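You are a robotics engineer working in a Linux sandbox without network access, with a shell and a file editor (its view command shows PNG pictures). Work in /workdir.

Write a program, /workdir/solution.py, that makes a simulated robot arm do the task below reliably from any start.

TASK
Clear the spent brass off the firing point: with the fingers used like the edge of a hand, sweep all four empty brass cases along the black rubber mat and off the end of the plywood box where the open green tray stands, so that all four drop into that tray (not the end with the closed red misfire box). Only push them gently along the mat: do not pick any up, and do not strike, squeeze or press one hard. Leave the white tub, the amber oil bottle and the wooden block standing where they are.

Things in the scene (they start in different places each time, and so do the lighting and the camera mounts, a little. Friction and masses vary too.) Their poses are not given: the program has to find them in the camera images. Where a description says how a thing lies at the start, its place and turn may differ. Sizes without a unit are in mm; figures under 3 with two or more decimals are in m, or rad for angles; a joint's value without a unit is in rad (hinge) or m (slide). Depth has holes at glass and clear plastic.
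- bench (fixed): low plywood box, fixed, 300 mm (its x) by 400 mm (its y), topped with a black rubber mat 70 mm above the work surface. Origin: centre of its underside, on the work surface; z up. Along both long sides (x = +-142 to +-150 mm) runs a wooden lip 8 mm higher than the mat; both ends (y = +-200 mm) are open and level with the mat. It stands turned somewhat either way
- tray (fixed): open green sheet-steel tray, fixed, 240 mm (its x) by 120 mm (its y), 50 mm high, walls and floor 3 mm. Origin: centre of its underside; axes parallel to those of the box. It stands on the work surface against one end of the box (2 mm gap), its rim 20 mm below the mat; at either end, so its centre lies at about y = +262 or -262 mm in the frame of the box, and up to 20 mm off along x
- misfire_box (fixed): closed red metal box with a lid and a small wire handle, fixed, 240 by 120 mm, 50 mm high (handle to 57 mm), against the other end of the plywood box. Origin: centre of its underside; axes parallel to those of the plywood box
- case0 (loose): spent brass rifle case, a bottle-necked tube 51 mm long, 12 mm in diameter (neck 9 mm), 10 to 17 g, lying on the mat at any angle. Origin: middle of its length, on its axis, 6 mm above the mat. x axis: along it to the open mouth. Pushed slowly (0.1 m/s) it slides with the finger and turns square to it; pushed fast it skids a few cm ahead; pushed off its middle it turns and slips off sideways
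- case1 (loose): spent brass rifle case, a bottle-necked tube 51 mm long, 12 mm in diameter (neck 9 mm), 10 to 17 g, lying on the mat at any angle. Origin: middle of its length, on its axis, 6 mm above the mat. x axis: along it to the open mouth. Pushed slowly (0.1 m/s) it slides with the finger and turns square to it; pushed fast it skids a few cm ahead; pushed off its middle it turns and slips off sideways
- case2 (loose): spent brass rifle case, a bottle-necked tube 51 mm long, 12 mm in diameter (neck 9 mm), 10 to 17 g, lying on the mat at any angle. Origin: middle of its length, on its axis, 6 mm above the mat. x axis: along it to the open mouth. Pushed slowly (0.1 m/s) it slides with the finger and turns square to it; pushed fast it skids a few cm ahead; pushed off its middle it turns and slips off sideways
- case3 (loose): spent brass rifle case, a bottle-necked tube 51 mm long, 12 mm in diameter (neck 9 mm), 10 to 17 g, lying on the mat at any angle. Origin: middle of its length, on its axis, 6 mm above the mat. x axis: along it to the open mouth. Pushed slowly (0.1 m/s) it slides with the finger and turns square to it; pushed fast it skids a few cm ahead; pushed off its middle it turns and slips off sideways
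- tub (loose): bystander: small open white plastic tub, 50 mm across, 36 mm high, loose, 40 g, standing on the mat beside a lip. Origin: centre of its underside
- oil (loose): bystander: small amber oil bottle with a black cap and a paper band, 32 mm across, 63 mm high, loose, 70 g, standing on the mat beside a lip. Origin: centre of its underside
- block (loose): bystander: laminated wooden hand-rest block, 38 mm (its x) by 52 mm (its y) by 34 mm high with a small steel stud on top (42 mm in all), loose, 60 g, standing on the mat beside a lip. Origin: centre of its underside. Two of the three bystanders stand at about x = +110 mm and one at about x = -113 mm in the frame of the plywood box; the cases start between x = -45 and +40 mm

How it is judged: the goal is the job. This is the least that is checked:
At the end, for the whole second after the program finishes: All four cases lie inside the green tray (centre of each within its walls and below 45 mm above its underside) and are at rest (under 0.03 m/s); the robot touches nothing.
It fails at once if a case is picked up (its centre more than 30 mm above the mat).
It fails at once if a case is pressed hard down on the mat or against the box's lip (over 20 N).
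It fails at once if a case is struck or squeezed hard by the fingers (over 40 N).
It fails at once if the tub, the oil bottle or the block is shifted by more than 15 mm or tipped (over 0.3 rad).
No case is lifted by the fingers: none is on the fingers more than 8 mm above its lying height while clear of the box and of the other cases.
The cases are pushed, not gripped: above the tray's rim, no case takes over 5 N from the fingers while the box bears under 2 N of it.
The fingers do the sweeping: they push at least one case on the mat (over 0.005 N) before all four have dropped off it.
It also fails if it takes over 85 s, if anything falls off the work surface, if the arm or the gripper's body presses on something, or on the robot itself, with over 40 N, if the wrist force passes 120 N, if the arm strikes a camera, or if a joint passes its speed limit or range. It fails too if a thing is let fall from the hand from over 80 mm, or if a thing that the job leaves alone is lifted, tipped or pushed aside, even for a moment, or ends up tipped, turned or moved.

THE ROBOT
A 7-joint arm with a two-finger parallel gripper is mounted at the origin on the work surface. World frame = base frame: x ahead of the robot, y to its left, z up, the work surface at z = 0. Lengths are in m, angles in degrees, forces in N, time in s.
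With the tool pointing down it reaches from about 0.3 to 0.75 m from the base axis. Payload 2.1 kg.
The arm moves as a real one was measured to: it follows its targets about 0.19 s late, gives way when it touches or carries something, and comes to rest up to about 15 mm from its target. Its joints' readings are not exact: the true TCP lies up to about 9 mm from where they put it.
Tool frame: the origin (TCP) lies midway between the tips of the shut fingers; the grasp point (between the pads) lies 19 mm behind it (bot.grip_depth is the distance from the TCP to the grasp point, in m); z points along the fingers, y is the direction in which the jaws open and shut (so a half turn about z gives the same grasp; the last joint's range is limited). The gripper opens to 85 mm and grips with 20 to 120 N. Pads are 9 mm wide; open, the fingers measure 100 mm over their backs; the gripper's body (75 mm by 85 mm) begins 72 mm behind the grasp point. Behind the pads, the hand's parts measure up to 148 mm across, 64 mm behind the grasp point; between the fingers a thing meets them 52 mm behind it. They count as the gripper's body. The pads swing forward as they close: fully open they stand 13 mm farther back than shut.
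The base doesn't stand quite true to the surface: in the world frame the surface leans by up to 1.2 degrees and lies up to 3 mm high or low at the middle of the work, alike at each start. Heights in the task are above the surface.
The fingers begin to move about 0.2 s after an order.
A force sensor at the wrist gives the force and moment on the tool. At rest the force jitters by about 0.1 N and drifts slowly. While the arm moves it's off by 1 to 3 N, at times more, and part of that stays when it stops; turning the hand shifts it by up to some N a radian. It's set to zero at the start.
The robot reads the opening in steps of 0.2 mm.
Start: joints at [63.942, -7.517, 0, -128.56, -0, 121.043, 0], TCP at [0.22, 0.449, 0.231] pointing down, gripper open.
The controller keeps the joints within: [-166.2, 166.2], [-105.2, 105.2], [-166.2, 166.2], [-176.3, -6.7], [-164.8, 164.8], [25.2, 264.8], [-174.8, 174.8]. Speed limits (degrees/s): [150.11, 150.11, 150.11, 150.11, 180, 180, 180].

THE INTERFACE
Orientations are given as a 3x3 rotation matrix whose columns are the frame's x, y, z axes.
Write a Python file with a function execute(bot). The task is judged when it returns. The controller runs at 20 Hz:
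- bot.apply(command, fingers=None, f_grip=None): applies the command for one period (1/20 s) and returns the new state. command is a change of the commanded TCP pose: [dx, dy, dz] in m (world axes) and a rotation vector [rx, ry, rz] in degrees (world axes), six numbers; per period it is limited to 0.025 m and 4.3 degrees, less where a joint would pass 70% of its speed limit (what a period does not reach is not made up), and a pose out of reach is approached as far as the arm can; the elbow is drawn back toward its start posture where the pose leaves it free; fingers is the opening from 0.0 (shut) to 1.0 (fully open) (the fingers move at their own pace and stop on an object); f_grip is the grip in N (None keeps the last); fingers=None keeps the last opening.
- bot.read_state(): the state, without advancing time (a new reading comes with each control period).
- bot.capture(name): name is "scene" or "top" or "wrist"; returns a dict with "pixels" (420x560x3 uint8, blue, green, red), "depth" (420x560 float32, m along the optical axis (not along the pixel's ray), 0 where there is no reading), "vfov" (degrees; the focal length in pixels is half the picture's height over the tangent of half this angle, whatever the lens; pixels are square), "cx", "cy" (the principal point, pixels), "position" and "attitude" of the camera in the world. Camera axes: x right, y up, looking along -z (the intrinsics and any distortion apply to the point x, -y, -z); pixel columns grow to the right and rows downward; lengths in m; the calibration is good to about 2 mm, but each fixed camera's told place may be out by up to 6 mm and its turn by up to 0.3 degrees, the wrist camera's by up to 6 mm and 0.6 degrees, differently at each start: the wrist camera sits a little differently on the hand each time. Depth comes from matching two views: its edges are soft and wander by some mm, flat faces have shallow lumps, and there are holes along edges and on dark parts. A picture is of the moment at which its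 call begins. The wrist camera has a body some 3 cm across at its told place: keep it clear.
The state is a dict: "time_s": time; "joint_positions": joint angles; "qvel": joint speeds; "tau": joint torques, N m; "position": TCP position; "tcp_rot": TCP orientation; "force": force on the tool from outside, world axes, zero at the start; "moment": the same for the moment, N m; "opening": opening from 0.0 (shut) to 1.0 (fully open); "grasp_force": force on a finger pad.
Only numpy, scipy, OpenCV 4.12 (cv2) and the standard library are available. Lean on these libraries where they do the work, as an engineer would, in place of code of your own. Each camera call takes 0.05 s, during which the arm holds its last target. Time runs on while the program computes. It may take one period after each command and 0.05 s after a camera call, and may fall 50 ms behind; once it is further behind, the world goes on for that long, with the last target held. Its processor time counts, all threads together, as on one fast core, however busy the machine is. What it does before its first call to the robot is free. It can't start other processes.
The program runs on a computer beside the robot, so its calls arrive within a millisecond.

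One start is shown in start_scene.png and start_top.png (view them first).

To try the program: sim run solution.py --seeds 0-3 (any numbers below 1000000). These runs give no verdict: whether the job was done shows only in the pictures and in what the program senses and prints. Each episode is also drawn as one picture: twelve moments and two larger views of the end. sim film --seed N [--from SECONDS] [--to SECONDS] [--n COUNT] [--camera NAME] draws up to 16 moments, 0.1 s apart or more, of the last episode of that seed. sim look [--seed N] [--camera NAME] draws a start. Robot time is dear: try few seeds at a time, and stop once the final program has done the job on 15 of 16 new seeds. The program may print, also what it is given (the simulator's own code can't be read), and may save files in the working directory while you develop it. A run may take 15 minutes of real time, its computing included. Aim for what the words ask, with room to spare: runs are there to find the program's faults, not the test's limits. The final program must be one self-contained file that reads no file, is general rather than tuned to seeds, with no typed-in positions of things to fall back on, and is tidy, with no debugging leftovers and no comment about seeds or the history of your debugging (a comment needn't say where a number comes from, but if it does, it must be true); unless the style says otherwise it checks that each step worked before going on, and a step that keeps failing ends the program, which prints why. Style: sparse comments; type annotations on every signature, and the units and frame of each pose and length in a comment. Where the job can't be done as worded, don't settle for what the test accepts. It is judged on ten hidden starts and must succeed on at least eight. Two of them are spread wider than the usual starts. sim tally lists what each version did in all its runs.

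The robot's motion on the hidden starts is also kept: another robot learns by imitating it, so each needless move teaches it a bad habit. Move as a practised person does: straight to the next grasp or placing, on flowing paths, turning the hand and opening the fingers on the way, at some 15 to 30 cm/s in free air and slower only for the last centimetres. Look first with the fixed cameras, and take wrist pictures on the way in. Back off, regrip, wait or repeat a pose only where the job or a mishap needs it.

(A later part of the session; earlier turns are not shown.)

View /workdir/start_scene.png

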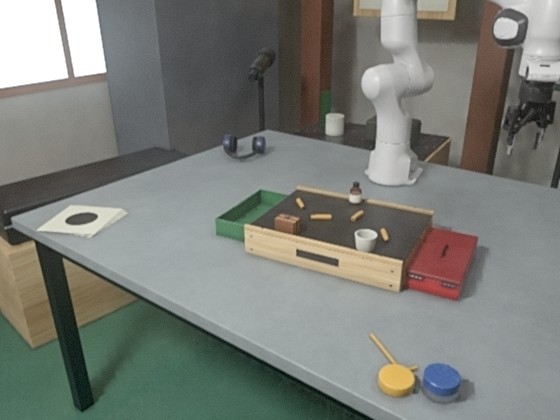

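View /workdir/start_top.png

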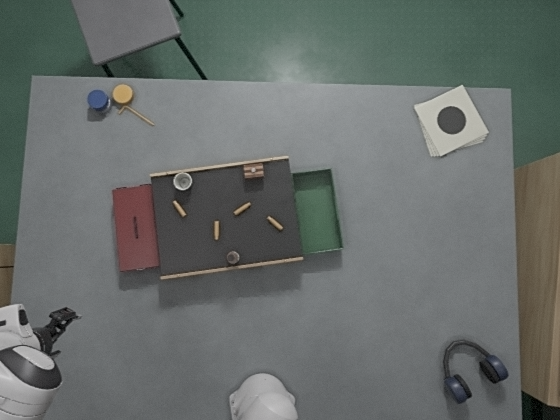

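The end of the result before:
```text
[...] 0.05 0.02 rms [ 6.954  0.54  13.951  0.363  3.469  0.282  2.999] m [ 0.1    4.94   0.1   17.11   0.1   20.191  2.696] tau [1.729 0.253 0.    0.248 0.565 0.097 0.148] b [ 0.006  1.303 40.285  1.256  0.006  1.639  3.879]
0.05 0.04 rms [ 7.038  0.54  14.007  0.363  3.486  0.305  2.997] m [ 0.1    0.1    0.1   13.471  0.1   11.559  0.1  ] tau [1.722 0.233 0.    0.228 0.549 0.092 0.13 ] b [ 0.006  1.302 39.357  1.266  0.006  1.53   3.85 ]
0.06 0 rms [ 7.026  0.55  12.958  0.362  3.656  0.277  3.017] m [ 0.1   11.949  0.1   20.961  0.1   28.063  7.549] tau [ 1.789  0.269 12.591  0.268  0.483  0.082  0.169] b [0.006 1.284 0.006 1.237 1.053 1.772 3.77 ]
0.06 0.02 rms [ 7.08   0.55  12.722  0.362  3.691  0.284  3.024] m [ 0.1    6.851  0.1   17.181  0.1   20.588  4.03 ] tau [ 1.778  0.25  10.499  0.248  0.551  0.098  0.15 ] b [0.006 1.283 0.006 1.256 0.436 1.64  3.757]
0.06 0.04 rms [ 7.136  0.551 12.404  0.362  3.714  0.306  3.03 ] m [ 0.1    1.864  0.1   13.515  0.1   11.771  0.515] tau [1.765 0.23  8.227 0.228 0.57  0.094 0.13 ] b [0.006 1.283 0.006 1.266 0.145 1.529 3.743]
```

```bash
cd /workdir; sed -i 's/(Q0-qc)\*k/((Q0-qc)*np.eye(7)[2])*k/; s/for k in (.03,.04,.05,.06)/for k in (.035,.05,.065)/; s/for dl in (0,.02,.04)/for dl in (0,.025)/' plant.py; python3 plant.py
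```

```text
0.035 0 rms [0.824 0.39  0.893 0.353 0.266 0.361 0.304] m [30.445 28.539  0.1   21.939  2.643 23.359 12.163] tau [0.196 0.294 0.26  0.268 0.264 0.123 0.209] b [0.006 0.606 0.006 1.187 0.797 1.569 1.289]
0.035 0.025 rms [0.823 0.388 0.9   0.352 0.267 0.366 0.298] m [25.628 21.67   0.1   16.6    0.1   17.755  7.732] tau [0.173 0.271 0.237 0.244 0.24  0.115 0.185] b [0.006 0.599 0.006 1.192 0.796 1.518 1.275]
0.05 0 rms [1.497 0.488 1.358 0.35  0.526 0.363 0.448] m [ 0.1   36.715 44.778 22.166 31.347 24.657 22.424] tau [0.162 0.29  0.138 0.268 0.131 0.131 0.205] b [2.111 0.521 2.027 1.189 1.879 1.581 1.399]
0.05 0.025 rms [1.512 0.488 1.348 0.349 0.53  0.368 0.448] m [ 0.1   29.923 39.479 16.817 27.8   18.648 17.73 ] tau [0.148 0.268 0.121 0.244 0.113 0.125 0.182] b [2.128 0.512 1.992 1.194 1.87  1.521 1.372]
0.065 0 rms [2.873 0.536 2.677 0.349 0.93  0.356 0.739] m [ 0.1   42.168 68.169 22.166 37.646 25.467 28.157] tau [0.166 0.287 0.083 0.267 0.073 0.133 0.203] b [3.274 0.5   3.357 1.189 2.492 1.584 1.477]
0.065 0.025 rms [2.913 0.538 2.661 0.349 0.941 0.361 0.742] m [ 0.1   35.266 64.112 16.859 33.498 19.893 23.273] tau [0.2   0.265 0.07  0.243 0.062 0.13  0.181] b [3.209 0.488 3.343 1.194 2.469 1.521 1.437]
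```

```bash
cd /workdir; cat > hp.py <<'E'
import pickle,glob,numpy as np,cv2
from per import *
np.set_printoptions(precision=1,suppress=True,linewidth=200)
def hand(s,sh):
    P,ok=cloud(sh);D=sh['depth'];k=np.ones((3,3),'u1');ok&=(cv2.dilate(D,k)-cv2.erode(D,k))<.005
    T=(P[ok]-s['position'])@s['tcp_rot']*1e3;return T[(abs(T[:,0])<20)&(T[:,2]<5)]
d=pickle.load(open('data/e1.pkl','rb'))
W=[x for x in d['shots'] if x[0]=='wrist']
T=np.vstack([hand(s,sh) for n,s,sh in [W[0],W[1],W[7],W[8],W[9]]])
im=np.zeros((700,1400,3),'u1')
for i in range(0,130,10): cv2.line(im,(0,650-5*i),(1400,650-5*i),(60,60,60));cv2.putText(im,str(i),(0,650-5*i),0,.4,(255,255,255))
for i in range(-80,81,10): cv2.line(im,(450+5*i,0),(450+5*i,700),(60,60,60));cv2.putText(im,str(i),(450+5*i,690),0,.4,(255,255,255))
for x,y,z in T:
    if z>-128: im[int(650+5*z),int(450+5*y)]=(0,255,255); im[int(650+5*z),int(1150+5*x)]=(0,255,0)
cv2.imwrite('pics/a.png',im)
for f in sorted(glob.glob('data/g_*.pkl')):
    d=pickle.load(open(f,'rb'));T=hand(d['state'],d['wrist']);k=(T[:,2]>-50)&(T[:,2]<-15)
    a,b=np.median(T[k&(T[:,1]<0)],0),np.median(T[k&(T[:,1]>0)],0);print(a,b,(a+b)/2,k.sum())
for n,s,sh in W:
    T=hand(s,sh);k=(T[:,2]>-40)&(T[:,2]<-20)&(abs(T[:,1])<35)
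    a,b=np.median(T[k&(T[:,1]<0)],0),np.median(T[k&(T[:,1]>0)],0);print('  ',a,b,(a+b)/2,k.sum())
cv2.imwrite('pics/b.png',cv2.resize(W[5][2]['pixels'][200:420,150:450],None,fx=4,fy=4,interpolation=cv2.INTER_CUBIC))
E
python3 hp.py
```

View /workdir/pics/a.png

View /workdir/pics/b.png

```text
[ -4.6 -43.3 -41.5] [ -4.6  47.3 -41.4] [ -4.6   2.  -41.4] 1269
[ -2.9 -40.6 -41.6] [ -2.7  48.7 -42.2] [ -2.8   4.  -41.9] 1245
[ -6.4 -44.7 -39.7] [ -6.2  44.9 -41.7] [ -6.3   0.1 -40.7] 1484
[ -8.6 -45.8 -39.2] [ -9.6  43.6 -41.6] [ -9.1  -1.1 -40.4] 1373
[  0.3 -45.8 -39.5] [ -0.5  44.5 -41.2] [ -0.1  -0.6 -40.4] 1395
[ -1.8 -46.1 -41. ] [ -2.   43.2 -43.4] [ -1.9  -1.4 -42.2] 1191
[ -5.3 -44.4 -40.8] [ -5.5  44.4 -42.2] [ -5.4   0.  -41.5] 1098
[ -4.4 -46.1 -40.7] [ -4.3  42.8 -42.2] [ -4.3  -1.6 -41.5] 978
   [ -2.3 -13.2 -34.3] [ -5.   12.4 -35.3] [ -3.6  -0.4 -34.8] 405
   [ -4.6 -14.4 -33.9] [ -5.2  11.9 -35.6] [ -4.9  -1.3 -34.8] 517
   [ -4.7 -14.1 -34.5] [ -4.3  12.1 -35.5] [ -4.5  -1.  -35. ] 511
   [ -4.5 -14.4 -34.6] [ -4.4  12.3 -35.1] [ -4.5  -1.  -34.8] 494
   [ -4.6 -14.5 -33.9] [ -4.7  12.9 -35.2] [ -4.7  -0.8 -34.6] 612
   [ -4.6 -14.2 -34.5] [ -4.1  11.6 -35. ] [ -4.3  -1.3 -34.7] 521
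   [ -4.5 -14.4 -34.4] [ -4.4  12.4 -35.2] [ -4.4  -1.  -34.8] 549
   [ -4.6 -14.2 -34.3] [ -4.7  12.5 -35.2] [ -4.6  -0.8 -34.7] 502
   [ -4.  -13.7 -33.3] [ -4.6  12.2 -36.1] [ -4.3  -0.8 -34.7] 452
   [ -4.5 -14.2 -34.4] [ -4.1  11.9 -35.4] [ -4.3  -1.2 -34.9] 495
```

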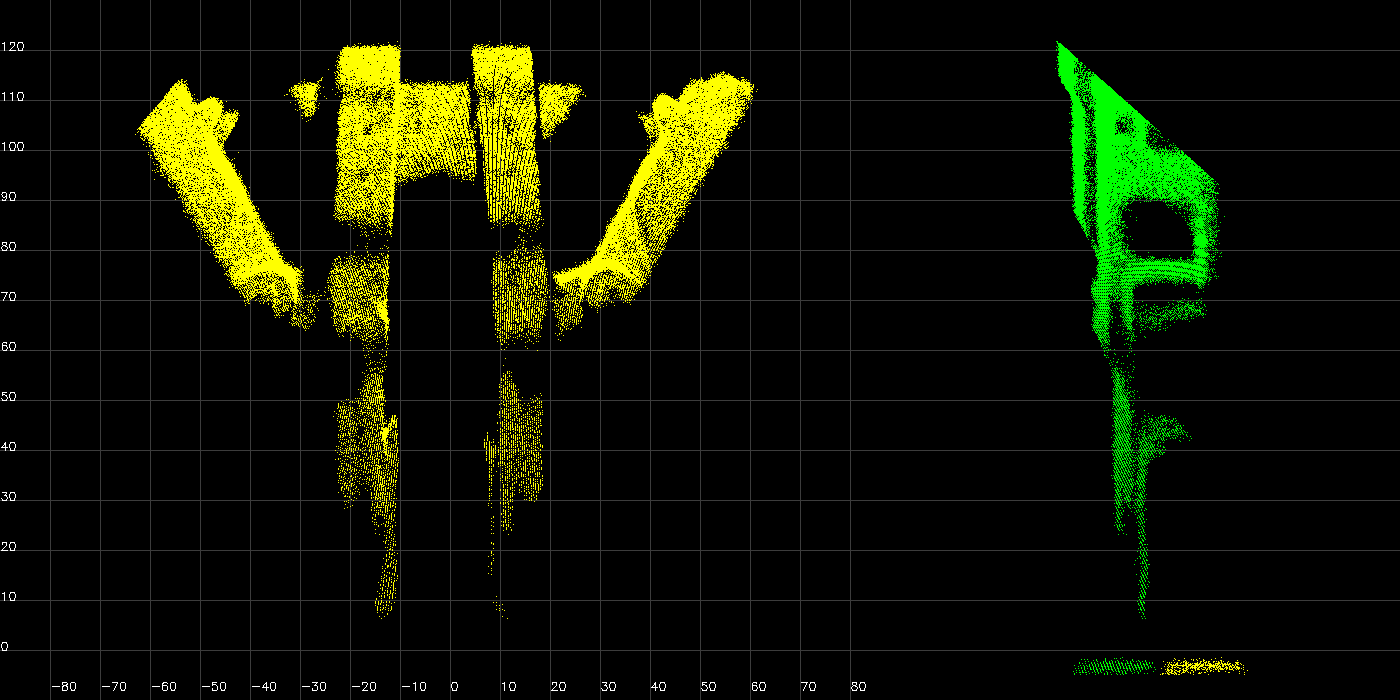

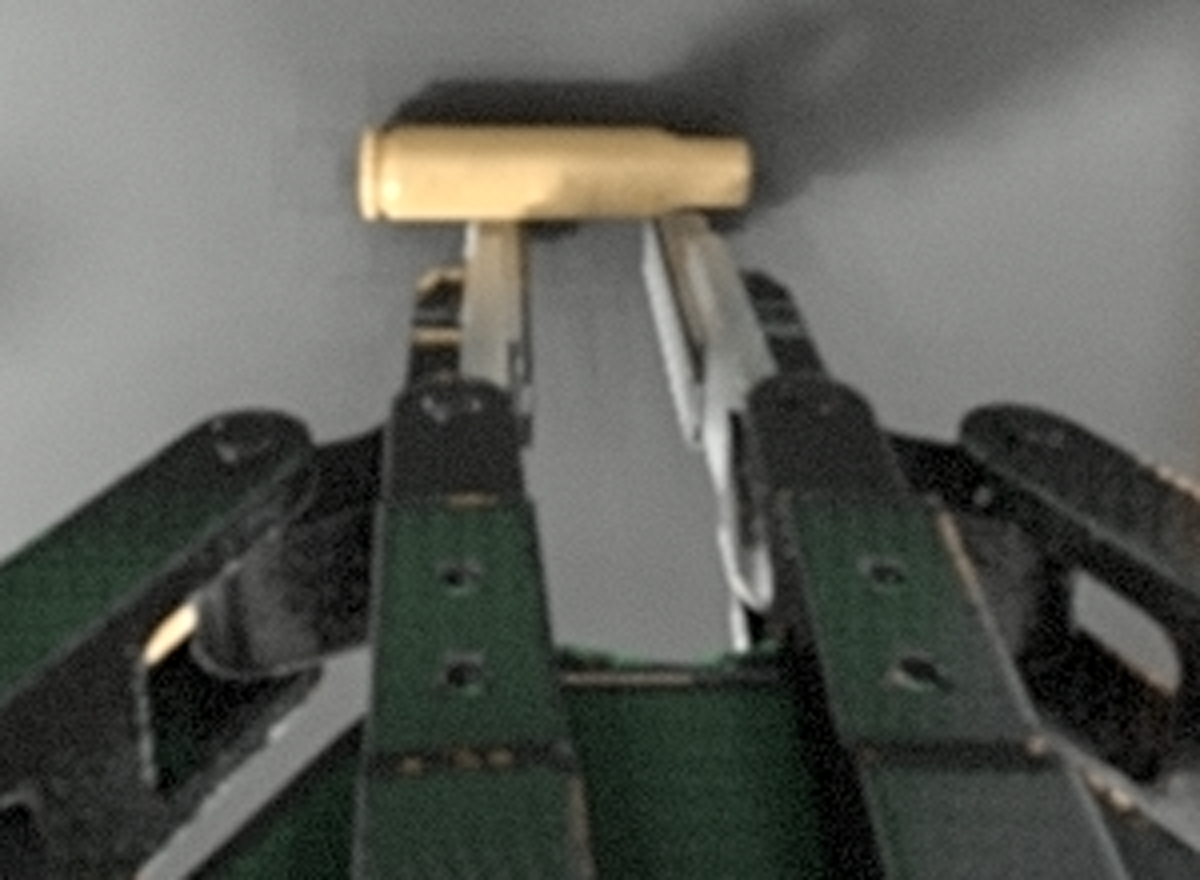

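```bash
cd /workdir; cat > solution.py <<'E'
"""Sweep four spent cases off the mat into the green tray, one stroke each.

Mat frame: origin at the middle of the mat's surface, y toward the tray, z up.
A pose is (x, y, z, heading) of the TCP in the mat frame, in m and rad. At heading 0
the fingers stand side by side along x and push toward +y, the wrist camera leading.
A spot is a place on the mat written x + iy, in m in the mat frame.
"""
from __future__ import annotations

from collections import deque
from collections.abc import Iterator
from dataclasses import dataclass
from typing import Any

import cv2
import numpy as np
from scipy.interpolate import BPoly
from scipy.optimize import linear_sum_assignment
from scipy.spatial.transform import Rotation

Array = np.ndarray
Shot = dict[str, Any]

cv2.setNumThreads(1)

# Sizes of things, m (area in m^2).
MAT_HEIGHT = 0.070
MAT_HALF = np.array([0.150, 0.200])
TRAY_HALF = np.array([0.120, 0.060])
TRAY_Y = 0.262  # mat frame
TRAY_FLOOR = 0.003 - MAT_HEIGHT  # mat frame
CASE_COUNT = 4
CASE_RADIUS = 0.006
CASE_LENGTH = 0.051
CASE_AREA = 5.6e-4
BYSTANDER_RADIUS = 0.028
BYSTANDER_HEIGHT = 0.063
PIXEL = 0.001  # side of a pixel in a plan view

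# The stroke, m; heights are of the fingertips above the mat.
FINGER_GAP = 0.2  # share of the full opening: two contacts, one each side of a case's middle
HAND_HALF_WIDTH = 0.022
RIDE_HEIGHT = 0.003
FEEL_HEIGHT = 0.010
HOVER_HEIGHT = 0.030
STANDOFF = 0.024  # from the TCP to the axis of a case lying square, on landing
OVERRUN = 0.016  # of the TCP past the end of the mat
TURN_RADIUS = 0.030
STEP = 0.004

# Speeds in m/s, acceleration in m/s^2, turning in rad/s.
AIR_SPEED = 0.28
LAND_SPEED = 0.07
FEEL_SPEED = 0.022
MEET_SPEED = 0.055
PUSH_SPEED = 0.10
ACCELERATION = 0.6
TURN_RATE = np.radians(70)

PERIOD = 0.05  # s
LAG_PERIODS = 4
WRIST_LIMIT = np.radians(160)
REACH = 0.73  # m from the base axis
TOUCH_FORCE = 3.5  # N
JAM_FORCE = 15.0  # N
MAX_MISHAPS = 5
LAST_START = 72.0  # s

HAND_DOWN = Rotation.from_matrix([[0, -1, 0], [-1, 0, 0], [0, 0, -1]])  # mat frame, heading 0


class Failure(Exception):
    """The job cannot go on."""


class Mishap(Exception):
    """A stroke went wrong and may be tried again."""


@dataclass
class Frame:
    origin: Array  # m, world
    axes: Array  # columns are the frame's axes in the world

    def local(self, points: Array) -> Array:
        return (points - self.origin) @ self.axes

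    def world(self, points: Array) -> Array:
        return points @ self.axes.T + self.origin


@dataclass
class Case:
    spot: complex
    angle: float  # rad, of its axis from the mat's x
    whole: bool  # its outline is that of one case, fully in view


@dataclass
class Layout:
    cases: list[Case]
    bystanders: Array  # spots
    tray: complex  # spot of its middle

    @property
    def edge(self) -> float:
        """y of the mat's end at the tray, m."""
        return self.tray.imag - TRAY_Y + MAT_HALF[1]

    def shift(self, offset: complex) -> None:
        self.bystanders = self.bystanders + offset
        self.tray += offset
        for case in self.cases:
            case.spot += offset


def spot_of(points: Array) -> Any:
    return points[..., 0] + 1j * points[..., 1]


def intrinsics(shot: Shot) -> Array:
    focal = shot["depth"].shape[0] / 2 / np.tan(np.radians(shot["vfov"]) / 2)
    return np.array([[focal, 0, shot["cx"]], [0, focal, shot["cy"]], [0, 0, 1]])


def projection(shot: Shot) -> Array:
    """Takes a world vector from the camera (m) to (column, row, 1) times its depth."""
    return intrinsics(shot) @ np.diag([1.0, -1.0, -1.0]) @ np.asarray(shot["attitude"]).T


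def point_grid(shot: Shot, stride: int) -> Array:
    """World point (m) of every stride-th pixel, NaN where there is no depth."""
    height, width = shot["depth"].shape
    rows, cols = np.mgrid[0:height:stride, 0:width:stride]
    depth = shot["depth"][rows, cols]
    depth = np.where(depth > 0, depth, np.nan)
    scaled = np.stack([cols * depth, rows * depth, depth], axis=-1)
    return scaled @ np.linalg.inv(projection(shot)).T + shot["position"]


def fit_plane(points: Array, bands: tuple[float, ...]) -> Array:
    """(a, b, c) of z = ax + by + c, refitted to the points within each band (m) in turn."""
    design = np.c_[points[:, :2], np.ones(len(points))]
    plane = np.array([0.0, 0.0, np.median(points[:, 2])])
    for band in bands:
        near = np.abs(design @ plane - points[:, 2]) < band
        plane = np.linalg.lstsq(design[near], points[near, 2], rcond=None)[0]
    return plane


class PlanView:
    """A picture redrawn on a level rectangle: middle (x, y, z) and half sides in m, mat frame."""

    def __init__(self, shot: Shot, mat: Frame, middle: tuple[float, float, float], half: Array) -> None:
        corner = np.array(middle) - np.r_[half, 0]
        width, length = np.round(2 * half / PIXEL).astype(int).tolist()
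        warp = projection(shot) @ np.c_[mat.axes[:, :2] * PIXEL, mat.world(corner) - shot["position"]]
        pixels = cv2.warpPerspective(shot["pixels"], warp, (width, length), flags=cv2.INTER_LINEAR | cv2.WARP_INVERSE_MAP)
        depth = cv2.warpPerspective(shot["depth"], warp, (width, length), flags=cv2.INTER_NEAREST | cv2.WARP_INVERSE_MAP)
        plane_depth = warp[2, 0] * np.arange(width) + warp[2, 1] * np.arange(length)[:, None] + warp[2, 2]
        self.corner = spot_of(corner)
        self.camera = mat.local(np.asarray(shot["position"]))
        self.hsv = cv2.cvtColor(pixels, cv2.COLOR_BGR2HSV)
        self.holes = depth == 0
        # m above the rectangle; zero in the holes
        self.rise = np.where(self.holes, 0, (self.camera[2] - middle[2]) * (1 - depth / plane_depth))

    def brass(self) -> Array:
        mask = cv2.inRange(self.hsv, (9, 45, 90), (32, 255, 255))
        mask[self.rise > 0.022] = 0
        return cv2.morphologyEx(mask, cv2.MORPH_OPEN, np.ones((3, 3), np.uint8))

    def green(self) -> Array:
        return cv2.inRange(self.hsv, (45, 50, 25), (90, 255, 255))

    def blobs(self, mask: Array, least_area: float) -> Iterator[Array]:
        """Outlines, in pixels, of the patches larger than least_area (m^2)."""
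        for outline in cv2.findContours(mask, cv2.RETR_EXTERNAL, cv2.CHAIN_APPROX_SIMPLE)[0]:
            if cv2.contourArea(cv2.convexHull(outline)) * PIXEL**2 > least_area:
                yield outline

    def spot(self, column: float, row: float) -> complex:
        return complex(self.corner + (column + 1j * row) * PIXEL)


def find_mat(shot: Shot) -> Frame:
    points = point_grid(shot, 1)
    sparse = points[::6, ::6].reshape(-1, 3)
    table = sparse[(np.abs(sparse[:, 2]) < 0.03) & (np.abs(spot_of(sparse)) < 0.95)]
    if len(table) < 100:
        raise Failure("the work surface is not in view")
    plane = fit_plane(table, (0.03, 0.01, 0.005))
    height = points[..., 2] - points[..., :2] @ plane[:2] - plane[2]
    raised = (np.abs(height - MAT_HEIGHT - 0.004) < 0.013).astype(np.uint8)
    raised = cv2.morphologyEx(raised, cv2.MORPH_OPEN, np.ones((3, 3), np.uint8))
    count, labels, stats, _ = cv2.connectedComponentsWithStats(raised)
    if count < 2:
        raise Failure("nothing stands at the height of the mat")
    top = labels == 1 + np.argmax(stats[1:, cv2.CC_STAT_AREA])
    (x, y), sides, degrees = cv2.minAreaRect(points[top][:, :2].astype(np.float32))
    if np.abs(np.sort(sides) - 2 * MAT_HALF).max() > 0.04:
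        raise Failure(f"the largest raised face measures {np.round(sides, 3)} m and is not the mat")
    turn = np.radians(degrees if sides[0] < sides[1] else degrees + 90)
    up = np.r_[-plane[:2], 1.0]
    up /= np.linalg.norm(up)
    along = np.cross(up, [np.cos(turn), np.sin(turn), 0.0])
    along /= np.linalg.norm(along)
    origin = np.array([x, y, plane @ [x, y, 1.0] + np.median(height[top])])
    either_way = [Frame(origin, np.c_[np.cross(end, up), end, up]) for end in (along, -along)]
    return max(either_way, key=lambda mat: np.count_nonzero(tray_view(shot, mat).green()))


def tray_view(shot: Shot, mat: Frame) -> PlanView:
    return PlanView(shot, mat, (0.0, TRAY_Y, -0.02), TRAY_HALF + [0.04, 0.0])


def find_tray(shot: Shot, mat: Frame) -> complex:
    view = tray_view(shot, mat)
    green = view.green() > 0
    if green.mean() < 0.25:
        raise Failure("no green tray stands at either end of the box")
    columns = np.flatnonzero(green.mean(axis=0) > 0.3)
    return complex(view.spot(columns.mean(), 0).real, TRAY_Y)


def find_bystanders(shot: Shot, mat: Frame) -> Array:
    view = PlanView(shot, mat, (0.0, 0.0, 0.025), MAT_HALF - 0.012)
    size = np.ones((7, 7), np.uint8)
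    glass = cv2.morphologyEx(view.holes.astype(np.uint8), cv2.MORPH_OPEN, size)
    tall = cv2.morphologyEx(((view.rise > -0.010) & ~view.holes).astype(np.uint8), cv2.MORPH_OPEN, size)
    standing = cv2.morphologyEx(tall | glass, cv2.MORPH_CLOSE, np.ones((13, 13), np.uint8))
    return np.array([view.spot(*cv2.minEnclosingCircle(blob)[0]) for blob in view.blobs(standing, 4e-4)], complex)


def find_cases(shot: Shot, mat: Frame, level: float, bystanders: Array) -> list[Case]:
    """Cases lying on the mat, whose surface is at z = level (m, mat frame)."""
    view = PlanView(shot, mat, (0.0, 0.0, level + CASE_RADIUS), MAT_HALF + [-0.025, 0.010])
    mask = view.brass()
    mask[view.rise < -0.020] = 0
    cases = []
    for blob in view.blobs(cv2.morphologyEx(mask, cv2.MORPH_CLOSE, np.ones((5, 5), np.uint8)), 0.4 * CASE_AREA):
        m = cv2.moments(blob)
        spot = view.spot(m["m10"] / m["m00"], m["m01"] / m["m00"])
        width, length = np.sort(cv2.minAreaRect(blob)[1]) * PIXEL
        if length < 2.5 * CASE_LENGTH and np.all(np.abs(bystanders - spot) > BYSTANDER_RADIUS + CASE_RADIUS):
            whole = abs(length - CASE_LENGTH) < 0.008 and width < 0.019
            cases.append(Case(spot, 0.5 * np.arctan2(2 * m["mu11"], m["mu20"] - m["mu02"]), whole))
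    return cases


def find_layout(shot: Shot, mat: Frame) -> Layout:
    bystanders = find_bystanders(shot, mat)
    return Layout(find_cases(shot, mat, 0.0, bystanders), bystanders, find_tray(shot, mat))


def mat_level(shot: Shot, mat: Frame, spot: complex) -> float | None:
    """z (m, mat frame) at which the wrist camera sees the mat at a spot, if it sees enough of it."""
    points = mat.local(point_grid(shot, 8).reshape(-1, 3))
    points = points[np.all(np.abs(points) < np.r_[MAT_HALF - 0.025, 0.025], axis=1)]
    if len(points) < 400:
        return None
    return float(fit_plane(points, (0.010, 0.004, 0.002)) @ [spot.real, spot.imag, 1.0])


def clearance(spots: Array, headings: Array, others: Array) -> Array:
    """Distance (m) from the hand's edge at each spot and heading (rad) to the nearest other spot."""
    seen = (others - spots[..., None]) * np.exp(-1j * headings)[..., None]
    return np.hypot(np.maximum(np.abs(seen.real) - HAND_HALF_WIDTH, 0), seen.imag).min(axis=-1, initial=1.0)


def excess(value: Array, limit: float, scale: float) -> Array:
    return (np.maximum(value - limit, 0) / scale) ** 2


def hand_bearing(mat: Frame) -> float:
    """World bearing (rad) of the tool's x axis at heading 0."""
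    return float(np.angle(spot_of(-mat.axes[:, 1])))


def plan_stroke(case: Case, layout: Layout, mat: Frame, heading_now: float | None = None) -> Array:
    """Poses at z = 0 that start behind the case, roughly square to it, and curve to the tray."""
    starts = np.radians(np.arange(-100, 101, 10)) if heading_now is None else heading_now + np.radians(np.arange(-90, 91, 10))
    skews = np.abs((case.angle - starts + np.pi / 2) % np.pi - np.pi / 2)
    usable = (skews < np.radians(55)) & (np.abs(starts) < np.radians(105))
    lanes = layout.tray.real + np.linspace(-0.05, 0.05, 7)
    heading, skew = np.repeat(starts[usable], len(lanes)), np.repeat(skews[usable], len(lanes))
    lane = np.tile(lanes, usable.sum())
    lead_in = STANDOFF + CASE_LENGTH / 2 * np.sin(skew)
    spot = case.spot - 1j * np.exp(1j * heading) * lead_in
    finish = layout.edge + OVERRUN

    trail = [(spot, heading)]
    while spot.imag.min() < finish or len(trail) < 4:
        turn = np.clip(np.arctan2(spot.real - lane, 0.08) - heading, -STEP / TURN_RADIUS, STEP / TURN_RADIUS)
        heading = heading + turn * (len(trail) * STEP > lead_in - 0.005)
        spot = spot + 1j * np.exp(1j * heading) * STEP
        trail.append((spot, heading))
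    spots, headings = (np.array(part) for part in zip(*trail))
    ends = np.maximum(np.argmax(spots.imag >= finish, axis=0), 3)
    index = np.minimum(np.arange(len(spots))[:, None], ends)
    spots, headings = np.take_along_axis(spots, index, 0), np.take_along_axis(headings, index, 0)

    along = np.linspace(-0.02, 0.02, 3)
    others = np.ravel([c.spot + along * np.exp(1j * c.angle) for c in layout.cases if c is not case])
    world = spot_of(mat.origin) + spots * spot_of(mat.axes[:, 0])
    last_joint = np.angle(world) - hand_bearing(mat) - headings
    cost = (
        (skew / np.radians(50)) ** 2
        + excess(skew, np.radians(30), np.radians(12))
        + np.abs(np.diff(headings, axis=0)).sum(axis=0)
        + np.abs(headings[-1])
        + 3 * STEP * ends
        + excess(np.abs(spots[-1].real - layout.tray.real), 0.035, 0.02)
        + excess(-clearance(spots, headings, layout.bystanders).min(axis=0), -BYSTANDER_RADIUS - 0.028, 0.010)
        + excess(-clearance(spots[::2], headings[::2], others).min(axis=0), -0.020, 0.007)
        + excess(np.abs(last_joint).max(axis=0), WRIST_LIMIT, np.radians(2))
        + excess(np.abs(world).max(axis=0), REACH, 0.02)
    )
    if heading_now is not None:
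        cost += 4 * np.abs(headings[0] - heading_now)
    best = np.argmin(cost)
    return np.c_[spots[:, best].real, spots[:, best].imag, np.zeros(len(spots)), headings[:, best]][: ends[best] + 1]


def curve(controls: list[Array]) -> Array:
    """Poses on a Bezier curve; the hand turns evenly along it and has finished a little before the end."""
    path = BPoly(np.array(controls)[:, None, :], [0, 1])(np.linspace(0, 1, 80))
    travelled = np.r_[0, np.cumsum(np.linalg.norm(np.diff(path[:, :3], axis=0), axis=1))]
    path[:, 3] = np.interp(travelled, [0, 0.93 * travelled[-1]], [controls[0][3], controls[-1][3]])
    return path


def above(pose: Array, height: float) -> Array:
    return pose + [0, 0, height, 0]


def plan_flight(start: Array, goal: Array, bystanders: Array) -> Array:
    """The lowest arc between two poses that clears the bystanders and comes down on the goal."""
    margin = min(BYSTANDER_RADIUS + 0.025, *(clearance(spot_of(p), p[3], bystanders) - 0.003 for p in (start, goal)))
    for lift in np.arange(0.03, 0.17, 0.02):
        leave = above(start, lift + 0.02) if start[2] < 2 * HOVER_HEIGHT else start + (goal - start) * [0.3, 0.3, 0, 0]
        path = curve([start, leave, above(goal, lift), goal])
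        low = path[path[:, 2] < BYSTANDER_HEIGHT + 0.030]
        if np.all(clearance(spot_of(low), low[:, 3], bystanders) > margin):
            break
    return path


def schedule(path: Array, limit: Array | float, first: float, last: float) -> Array:
    """Time (s) at each pose, given the speed limit along the path and the speeds at its ends (m/s)."""
    steps = np.diff(path[:, :3], axis=0)
    lengths = np.maximum(np.linalg.norm(steps, axis=1), 1e-6)
    distance = np.r_[0, np.cumsum(lengths)]
    bend = np.linalg.norm(np.diff(steps / lengths[:, None], axis=0), axis=1) / (0.5 * (lengths[1:] + lengths[:-1]))
    cap = np.minimum(limit, np.r_[first, np.sqrt(ACCELERATION / (bend + 1e-6)), last])
    cap[1:] = np.minimum(cap[1:], TURN_RATE * lengths / (np.abs(np.diff(path[:, 3])) + 1e-9))
    speed = np.sqrt((cap**2 + 2 * ACCELERATION * np.abs(distance[:, None] - distance)).min(axis=1))
    return np.r_[0, np.cumsum(2 * lengths / (speed[1:] + speed[:-1]))]


class Arm:
    """Follows poses with a fixed delay, steering out the error that friction in the joints leaves."""

    GAIN, INTEGRAL_GAIN, DAMPING = 1.0, 5.0, 0.06  # 1, 1/s, s
    MAX_TRIM = np.array([0.02] * 3 + [0.06] * 3)  # m and rad, world

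    def __init__(self, bot: Any, mat: Frame) -> None:
        self.bot, self.mat = bot, mat
        self.state = bot.read_state()
        self.sent = self.state["position"].copy(), Rotation.from_matrix(self.state["tcp_rot"])  # m, world
        heading = np.angle(spot_of(self.state["tcp_rot"][:, 0])) - hand_bearing(mat)
        self.pose = np.r_[mat.local(self.sent[0]), heading]
        self.history: deque[Array] = deque(maxlen=4 * LAG_PERIODS)  # time (s), then the pose
        self.restart(self.pose)
        self.trim = np.zeros(6)  # m and rad, world

    @property
    def time(self) -> float:
        return self.bot.read_state()["time_s"]

    @property
    def tip(self) -> Array:
        """Measured TCP, m in the mat frame."""
        return self.mat.local(self.state["position"])

    def restart(self, pose: Array) -> None:
        self.pose = pose
        self.error = np.zeros(6)
        self.history.clear()
        self.history.append(np.r_[self.time, pose])

    def target(self, pose: Array) -> tuple[Array, Rotation]:
        """World position (m) and orientation of the TCP for a pose."""
        turn = Rotation.from_matrix(self.mat.axes) * Rotation.from_rotvec([0, 0, pose[3]]) * HAND_DOWN
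        return self.mat.world(pose[:3]), turn

    def due(self) -> Array:
        """The pose at which the hand should be by now."""
        past = np.array(self.history)
        return np.array([np.interp(self.time - (LAG_PERIODS - 1) * PERIOD, past[:, 0], part) for part in past[:, 1:].T])

    def step(self, pose: Array) -> None:
        self.state = self.bot.read_state()
        position, turn = self.target(self.due())
        error = np.r_[position - self.state["position"], (turn * Rotation.from_matrix(self.state["tcp_rot"]).inv()).as_rotvec()]
        self.trim = np.clip(self.trim + self.INTEGRAL_GAIN * PERIOD * error, -self.MAX_TRIM, self.MAX_TRIM)
        steer = self.trim + self.GAIN * error + self.DAMPING * (error - self.error) / PERIOD
        self.error, self.pose = error, pose

        position, turn = self.target(pose)
        move = position + steer[:3] - self.sent[0]
        spin = (Rotation.from_rotvec(steer[3:]) * turn * self.sent[1].inv()).as_rotvec(degrees=True)
        move *= 0.024 / max(np.linalg.norm(move), 0.024)
        spin *= 4.2 / max(np.linalg.norm(spin), 4.2)
        self.sent = self.sent[0] + move, Rotation.from_rotvec(spin, degrees=True) * self.sent[1]
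        self.state = self.bot.apply(np.r_[move, spin], fingers=FINGER_GAP)
        self.history.append(np.r_[self.time, pose])

    def hold(self, periods: int) -> None:
        for _ in range(periods):
            self.step(self.pose)

    def poses(self, path: Array, limit: Array | float, first: float, last: float) -> Iterator[tuple[float, Array]]:
        """Yields the time gone (s) and the pose to command in each period."""
        times = schedule(path, limit, first, last)
        gone, before = 0.0, self.time - PERIOD
        while gone < times[-1] - 0.5 * PERIOD * (last > 0):
            now = self.time
            gone, before = gone + min(now - before, 2 * PERIOD), now
            yield gone, np.array([np.interp(gone, times, part) for part in path.T])

    def move(self, path: Array, limit: Array | float, first: float = 0.0, last: float = 0.0) -> None:
        for _, pose in self.poses(path, limit, first, last):
            self.step(pose)


class Sweeper:
    def __init__(self, bot: Any) -> None:
        self.bot = bot
        shot = bot.capture("top")
        self.mat = find_mat(shot)
        self.layout = find_layout(shot, self.mat)
        self.arm = Arm(bot, self.mat)
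        self.aligned = False  # the layout has been shifted to where the wrist camera sees it
        self.level = 0.0  # m, mat frame: z of the mat under the hand as the wrist camera sees it
        self.touch: float | None = None  # m: z of the TCP, less level, with the fingertips on the mat
        self.in_tray = 0.0  # brass seen in the tray, in cases
        self.drops = 0  # strokes after which there was more of it
        self.drop_pending = False

    def look(self) -> list[Case]:
        shot = self.bot.capture("wrist")
        level = mat_level(shot, self.mat, spot_of(self.arm.tip))
        if level is not None:
            self.level = level
        return find_cases(shot, self.mat, self.level, self.layout.bystanders)

    def update(self, seen: list[Case]) -> list[Case]:
        """Moves the known cases to where they are seen, and returns those that were."""
        known, seen = self.layout.cases, [case for case in seen if case.whole]
        gaps = np.array([case.spot for case in seen], complex) - np.array([case.spot for case in known], complex)[:, None]
        pairs = [pair for pair in zip(*linear_sum_assignment(np.minimum(np.abs(gaps), 0.045))) if abs(gaps[pair]) < 0.04]
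        if pairs and not self.aligned:
            self.layout.shift(np.mean([gaps[pair] for pair in pairs]))
            self.aligned = True
        for old, new in pairs:
            known[old].spot, known[old].angle = seen[new].spot, seen[new].angle
        return [known[old] for old, _ in pairs]

    def tray_brass(self) -> Array:
        middle = (self.layout.tray.real, self.layout.tray.imag, self.level + TRAY_FLOOR + CASE_RADIUS)
        return PlanView(self.bot.capture("wrist"), self.mat, middle, TRAY_HALF + 0.008).brass()

    def check_drop(self) -> Array:
        brass = self.tray_brass()
        amount = np.count_nonzero(brass) * PIXEL**2 / CASE_AREA
        self.drops += amount > self.in_tray + 0.3
        self.in_tray, self.drop_pending = amount, False
        print(f"{self.arm.time:.1f} s: brass of about {amount:.1f} cases lies in the tray")
        return brass

    def fly(self, goal: Array, last: float) -> None:
        path = plan_flight(self.arm.pose, goal, self.layout.bystanders)
        for gone, pose in self.arm.poses(path, AIR_SPEED, MEET_SPEED * self.drop_pending, last):
            self.arm.step(pose)
            if self.drop_pending and gone > 0.35:
                self.check_drop()

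    def approach(self, case: Case) -> Array:
        """Brings the hand over the place behind the case and returns the stroke from there."""
        stroke = plan_stroke(case, self.layout, self.mat)
        for _ in range(3):
            self.fly(above(stroke[0], self.level + HOVER_HEIGHT), LAND_SPEED)
            for _ in range(3):
                seen = self.look()
                if any(found is case for found in self.update(seen)):
                    break
                self.arm.hold(2)
            else:
                self.update_from_heap(case, seen)
            stroke = plan_stroke(case, self.layout, self.mat, self.arm.pose[3])
            change = stroke[0] - self.arm.pose
            if abs(spot_of(change)) < 0.025 and abs(change[3]) < np.radians(15):
                return stroke
        raise Mishap("the place to land behind the case keeps changing")

    def update_from_heap(self, case: Case, seen: list[Case]) -> None:
        """Cases that lie touching show as one patch, and are pushed as one."""
        near = [patch for patch in seen if abs(patch.spot - case.spot) < 0.03]
        if not near:
            raise Mishap("the case is not where it was expected")
        case.spot, case.angle = near[0].spot, near[0].angle

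    def descent(self, goal: Array) -> Array:
        start = self.arm.pose
        return curve([start, above(start, -0.005), above(goal, 0.8 * (start[2] - goal[2])), goal])

    def feel_mat(self, landing: Array) -> None:
        """Sets the fingertips on the mat, once, to learn their true height."""
        arm = self.arm
        arm.move(self.descent(above(landing, self.level + FEEL_HEIGHT)), LAND_SPEED, LAND_SPEED, FEEL_SPEED)
        free = deque([arm.state["force"][2]], maxlen=8)
        while arm.state["force"][2] < np.median(free) + TOUCH_FORCE:
            if arm.pose[2] < self.level - 0.02:
                raise Mishap("the fingers did not meet the mat")
            free.append(arm.state["force"][2])
            arm.step(above(arm.pose, -FEEL_SPEED * PERIOD))
        touch = arm.tip[2] - self.level
        if abs(touch) > 0.009:
            raise Mishap("the fingers met something that is not the mat")
        self.touch = touch
        arm.restart(above(landing, arm.tip[2]))

    def push(self, case: Case, stroke: Array) -> None:
        arm = self.arm
        unloaded = arm.state["force"][2]
        first = LAND_SPEED
        if self.touch is None:
            self.feel_mat(stroke[0])
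            first = FEEL_SPEED
        level = self.level
        ride = above(stroke, level + self.touch + RIDE_HEIGHT)
        if first == LAND_SPEED:
            lead = np.r_[self.descent(above(ride[0], STEP))[:-1], curve([above(ride[0], STEP), ride[0], ride[1]])[:-1:8]]
        else:
            lead = curve([arm.pose, ride[0], ride[1]])[:-1:8]
        path = np.r_[lead, ride[1:]]
        lead_in = abs(spot_of(stroke[0]) - case.spot)
        limit = np.where(np.arange(1, len(ride)) * STEP < lead_in, MEET_SPEED, PUSH_SPEED)
        limit = np.r_[np.full(len(lead), LAND_SPEED), limit]

        lift, relief, next_look = 0.0, 0.0, 0.0
        for gone, pose in arm.poses(path, limit, first, MEET_SPEED):
            load = arm.state["force"][2] - unloaded
            if load > JAM_FORCE:
                raise Mishap("the fingers came down on something")
            relief = float(np.clip(relief + (0.0004 if load > TOUCH_FORCE and gone > 0.4 else -0.0001), 0, 0.003))
            lift += 0.25 * (self.level - level - lift)
            arm.step(above(pose, lift + relief))
            tip = spot_of(arm.tip)
            if gone > next_look and abs(tip - spot_of(stroke[0])) > lead_in + 0.01 and tip.imag < self.layout.edge - 0.035:
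                self.check_hold(case)
                next_look = gone + 0.7
        self.layout.cases = [other for other in self.layout.cases if other is not case]
        self.drop_pending = True

    def check_hold(self, case: Case) -> None:
        tip, heading = spot_of(self.arm.tip), self.arm.due()[3]
        seen = self.look()
        for found in seen:
            ahead = (found.spot - tip) * np.exp(-1j * heading)
            if abs(ahead.real) < 0.024 and -0.002 < ahead.imag < 0.06:
                case.spot, case.angle = found.spot, found.angle
                return
        raise Mishap("the case slipped off the fingers")

    def rise(self) -> None:
        start = self.arm.pose
        self.arm.move(curve([start, above(start, 0.04)]), AIR_SPEED, MEET_SPEED)

    def survey(self) -> None:
        """Swings the arm out of the top camera's way, past the tray, and finds the cases afresh."""
        side = np.sign(self.mat.axes[1, 1])
        bearing = np.angle(spot_of(self.mat.world(np.array([-side * MAT_HALF[0], MAT_HALF[1], 0.0])))) + side * 0.45
        aside = self.mat.local(np.array([0.48 * np.cos(bearing), 0.48 * np.sin(bearing), 0.22]))
        self.fly(np.r_[aside, side * 0.5], 0.0)
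        self.arm.hold(LAG_PERIODS)
        self.layout, self.aligned = find_layout(self.bot.capture("top"), self.mat), False

    def withdraw(self) -> None:
        """Lifts the hand and watches the tray until the cases lie still."""
        self.rise()
        before = self.check_drop()
        for _ in range(10):
            self.arm.hold(4)
            brass = self.tray_brass()
            if np.count_nonzero(cv2.erode(brass ^ before, np.ones((3, 3), np.uint8))) < 20:
                return
            before = brass

    def run(self) -> None:
        if len(self.layout.cases) != CASE_COUNT:
            print(f"{len(self.layout.cases)} patches of brass show on the mat")
        mishaps = 0
        while self.layout.cases:
            if mishaps > MAX_MISHAPS or self.arm.time > LAST_START:
                raise Failure(f"cases remain on the mat after {mishaps} mishaps and {self.arm.time:.0f} s")
            case = max(self.layout.cases, key=lambda c: c.spot.imag)
            try:
                self.push(case, self.approach(case))
            except Mishap as mishap:
                print(f"{self.arm.time:.1f} s: {mishap}")
                mishaps += 1
                self.survey()
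                continue
            if not self.layout.cases:
                self.withdraw()
                if self.drops < CASE_COUNT and self.in_tray < CASE_COUNT - 0.5:
                    self.survey()
        if self.drops < CASE_COUNT and self.in_tray < CASE_COUNT - 0.5:
            raise Failure(f"no case shows on the mat, but only {self.drops} were seen to land in the tray")


def execute(bot: Any) -> None:
    try:
        Sweeper(bot).run()
        print("done: all four cases are in the tray")
    except Failure as failure:
        print(f"stopped: {failure}")
E
cat > off.py <<'E'
import pickle,glob,time,numpy as np,cv2
from solution import *
import solution as S
ims=[]
for f in sorted(glob.glob('data/g_*.pkl')):
    d=pickle.load(open(f,'rb'));t=time.process_time();mat=find_mat(d['top']);t1=time.process_time();L=find_layout(d['top'],mat);t2=time.process_time()
    v=PlanView(d['top'],mat,(0,0.05,.006),np.array([.17,.28]));im=cv2.cvtColor(v.hsv,cv2.COLOR_HSV2BGR)
    px=lambda z:(int(((z-v.corner)/PIXEL).real),int(((z-v.corner)/PIXEL).imag))
    for b in L.bystanders: cv2.circle(im,px(b),28,(0,0,255))
    cv2.circle(im,px(L.tray),4,(0,0,255))
    print(np.round(L.bystanders,3),[c.whole for c in L.cases],round(L.tray.real,3),'t %.3f %.3f'%(t1-t,t2-t1),end=' ')
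    while L.cases:
        c=max(L.cases,key=lambda c:c.spot.imag);t=time.process_time();s=plan_stroke(c,L,mat);print('%.0fms h%.0f'%((time.process_time()-t)*1e3,np.degrees(s[0,3])),end=' ')
        cv2.polylines(im,[np.array([px(z) for z in spot_of(s)])],False,(255,255,0));e=np.exp(1j*s[0,3])*.016;z=spot_of(s[0]);cv2.line(im,px(z-e),px(z+e),(0,255,0),2)
        L.cases=[k for k in L.cases if k is not c]
    print();ims.append(im)
cv2.imwrite('pics/a.png',np.vstack([np.hstack(ims[:4]),np.hstack(ims[4:8])]))
d=pickle.load(open('data/e1.pkl','rb'));mat=find_mat(d['top']);L=find_layout(d['top'],mat);print(L.cases)
for n,s,sh in d['shots']:
    if n=='wrist':
        t=time.process_time();lv=mat_level(sh,mat,spot_of(mat.local(s['position'])));cs=find_cases(sh,mat,lv or 0,L.bystanders);t=time.process_time()-t
        print(lv,[(np.round(c.spot,3),round(np.degrees(c.angle)),c.whole) for c in cs],'%.3f'%t,np.count_nonzero(PlanView(sh,mat,(L.tray.real,.262,-.061),TRAY_HALF+.008).brass()))
E
OMP_NUM_THREADS=1 python3 off.py
cat > mock.py <<'E'
import pickle,itertools,numpy as np
from plant import *
import solution as S
class Bot:
    def __init__(s,par): s.q=Q0.copy();s.v=s.q*0;s.qc=s.q.copy();s.cp,s.cR,_=pose(s.q);s.t=0;s.par=par;s.log=[]
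    def read_state(s): p,R,_=pose(s.q);return dict(time_s=s.t,position=p,tcp_rot=R,force=np.zeros(3))
    def run(s,old):
        for i in range(10): s.q,s.v=adv(s.q,s.v,old if i<5 else s.qc,*s.par)
        s.t+=.05
    def apply(s,c,fingers=None):
        s.cp=s.cp+c[:3];s.cR=Ro.from_rotvec(c[3:],degrees=True).as_matrix()@s.cR;old=s.qc;s.qc=ik(s.qc,s.cp,s.cR,.033);s.run(old);return s.read_state()
    def capture(s,n): s.run(s.qc)
P1=(np.array([25,22,8,17,5,18,8])*1e-3,np.array([.17,.25,.2,.23,.22,.115,.185]),np.radians([.3,.6,.3,1.2,.8,1.5,1.3]))
P2=(np.array([15,15,8,10,3,3,3])*1e-3,np.array([.15,.17,.16,.17,.16,.15,.16]),np.radians([.4,.6,.4,1.2,1,1.2,1.2]))
def trial(f,par):
    d=pickle.load(open(f,'rb'));mat=S.find_mat(d['top']);L=S.find_layout(d['top'],mat);b=Bot(par)
    w=S.Sweeper.__new__(S.Sweeper);w.bot=b;w.mat=mat;w.layout=L;w.arm=S.Arm(b,mat);w.level=0;w.touch=0;w.drop_pending=False
    w.check_hold=lambda c:b.capture(0)
    def cd(): b.capture(0);w.drop_pending=False
    w.check_drop=cd;Z=[];X=[];J=[];st=w.arm.step;tr=[]
    def step(p): st(p);tr.append(np.r_[w.arm.tip,w.arm.sent[0]])
    w.arm.step=step
    while L.cases:
        c=max(L.cases,key=lambda c:c.spot.imag);s=S.plan_stroke(c,L,mat);w.fly(S.above(s[0],.03),S.LAND_SPEED);b.capture(0);tr.clear();w.push(c,s)
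        T=np.array(tr);z=S.spot_of(T);k=abs(z-S.spot_of(s[0]))>.008;k[:8]=False
        Z+=list(T[k,2]-.003);sp=np.interp(np.arange(0,len(s)-1,.1),np.arange(len(s)),S.spot_of(s));X+=list(abs(z[k,None]-sp).min(1));J+=list(np.linalg.norm(np.diff(T[:,3:],2,axis=0),axis=1))
    return np.r_[np.min(Z),np.max(Z),np.std(Z),np.max(X),np.mean(J)]*1e3,b.t
if __name__=="__main__":
  import multiprocessing as mp
  def job(g):
    S.Arm.GAIN,S.Arm.INTEGRAL_GAIN,S.Arm.DAMPING=g
    return g,[np.round(np.mean([trial(f,p)[0] for f in('data/g_0.42407.pkl','data/g_0.40344.pkl')],0),1) for p in(P1,P2)]
  with mp.Pool(4) as p:
    for r in p.imap(job,[(0,0,0),(.5,3,0),(1,3,.06),(1,5,.06),(1,8,.1),(1.5,5,.1),(2,5,.15),(2,10,.15),(3,10,.2)]): print(*r)
E
OMP_NUM_THREADS=1 python3 mock.py
```

View /workdir/pics/a.png

```text
[-0.124+0.098j  0.119-0.02j  -0.11 -0.117j] [np.True_, np.True_, np.True_, np.True_] -0.011 t 0.635 0.012 3ms h0 4ms h-40 5ms h90 4ms h0 
[-0.12 +0.103j  0.116+0.004j -0.12 -0.109j] [np.True_, np.True_, np.True_, np.True_] 0.001 t 0.407 0.009 3ms h30 3ms h-30 4ms h50 4ms h0 
[-0.112+0.098j  0.113+0.003j -0.108-0.071j] [np.True_, np.True_, np.True_, np.True_] -0.009 t 0.109 0.008 3ms h0 3ms h-50 4ms h60 4ms h40 
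[0.111+0.076j 0.102-0.08j ] [np.True_, np.True_, np.True_, np.True_] -0.016 t 0.051 0.009 3ms h70 3ms h-20 3ms h50 3ms h-20 
[ 0.114-0.028j -0.112-0.111j] [np.True_, np.True_, np.True_, np.True_] 0.009 t 0.123 0.009 2ms h0 3ms h-10 9ms h10 3ms h-10 
[-0.11 +0.089j -0.116-0.102j] [np.True_, np.True_, np.True_, np.True_] 0.001 t 0.303 0.009 3ms h-30 4ms h30 5ms h-30 4ms h0 
[-0.114+0.112j  0.119-0.026j -0.113-0.078j] [np.True_, np.True_, np.True_, np.True_] -0.012 t 0.033 0.008 3ms h-50 4ms h20 4ms h20 5ms h-30 
[0.117+0.098j 0.108-0.09j ] [np.True_, np.True_, np.True_, np.True_] 0.013 t 0.068 0.009 2ms h0 2ms h-10 3ms h70 3ms h10 
[Case(spot=(0.04100961802693048+0.11271393239901073j), angle=np.float64(-0.86119317494303), whole=np.True_), Case(spot=(-0.029480764057035244+0.04842103847188589j), angle=np.float64(0.8741251288180665), whole=np.True_), Case(spot=(0.03902929465301477-0.04383475540386805j), angle=np.float64(-1.0110696086578947), whole=np.True_), Case(spot=(-0.025337230449467396-0.13904130943102105j), angle=np.float64(0.12933715151436104), whole=np.True_)]
-0.001019343156096798 [(np.complex128(0.042+0.118j), -48, np.True_), (np.complex128(-0.029+0.051j), 53, np.True_)] 0.005 0
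-0.0010780441750248794 [(np.complex128(0.042+0.118j), -48, np.True_), (np.complex128(-0.029+0.051j), 53, np.True_)] 0.005 0
-0.0013867888223805841 [(np.complex128(0.043+0.118j), -48, np.True_), (np.complex128(-0.028+0.051j), 53, np.True_)] 0.004 0
-0.001833183322143495 [(np.complex128(0.043+0.119j), -47, np.True_), (np.complex128(-0.027+0.052j), 51, np.True_)] 0.004 0
-0.0017431361947985665 [(np.complex128(0.043+0.119j), -47, np.True_), (np.complex128(-0.027+0.052j), 51, np.True_)] 0.004 0
-0.001641562033145221 [(np.complex128(0.043+0.14j), -2, np.False_)] 0.004 0
None [] 0.003 649
-0.001986358237405048 [(np.complex128(0.042-0.047j), -55, np.False_), (np.complex128(-0.027-0.136j), 9, np.True_)] 0.004 0
-0.001908627417061599 [(np.complex128(0.045-0.053j), -49, np.False_), (np.complex128(-0.027-0.136j), 9, np.True_)] 0.004 0
-0.0015356958707004446 [(np.complex128(-0.022+0.056j), 53, np.True_)] 0.004 659
(0, 0, 0) [array([-2.2, 18.5,  3.1, 10.1,  0.6]), array([-3.5,  7.8,  1.6,  9.3,  0.6])]
(0.5, 3, 0) [array([-10.9,  15.5,   4. ,  15.3,   0.8]), array([-8.1, 15.3,  2.8, 11.1,  0.8])]
(1, 3, 0.06) [array([-7. , 15. ,  3.1, 12.2,  1.3]), array([-4.7, 11.2,  1.5,  8.4,  1.3])]
(1, 5, 0.06) [array([-9.1, 15.2,  3.3, 11.8,  1.4]), array([-6.3, 15.2,  2. ,  9.4,  1.3])]
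(1, 8, 0.1) [array([-8.7, 14.4,  2.8, 10.2,  1.8]), array([-6.8,  7.6,  1.7,  5.5,  1.8])]
(1.5, 5, 0.1) [array([-6.8, 14.4,  2.4, 10.3,  1.9]), array([-4.8,  0.9,  0.9,  4.8,  2.2])]
(2, 5, 0.15) [array([-5.1,  6.3,  1.4,  6.4,  3. ]), array([-3.7,  1. ,  0.7,  3.8,  5. ])]
(2, 10, 0.15) [array([-6.5,  1.2,  1.5,  3.6,  3.2]), array([-4.9,  1.9,  0.9,  4.3,  5.5])]
(3, 10, 0.2) [array([-5. ,  1.3,  1. ,  2.7,  7.1]), array([-14.2,  13.4,   2.7,   7.7,  14.1])]
```

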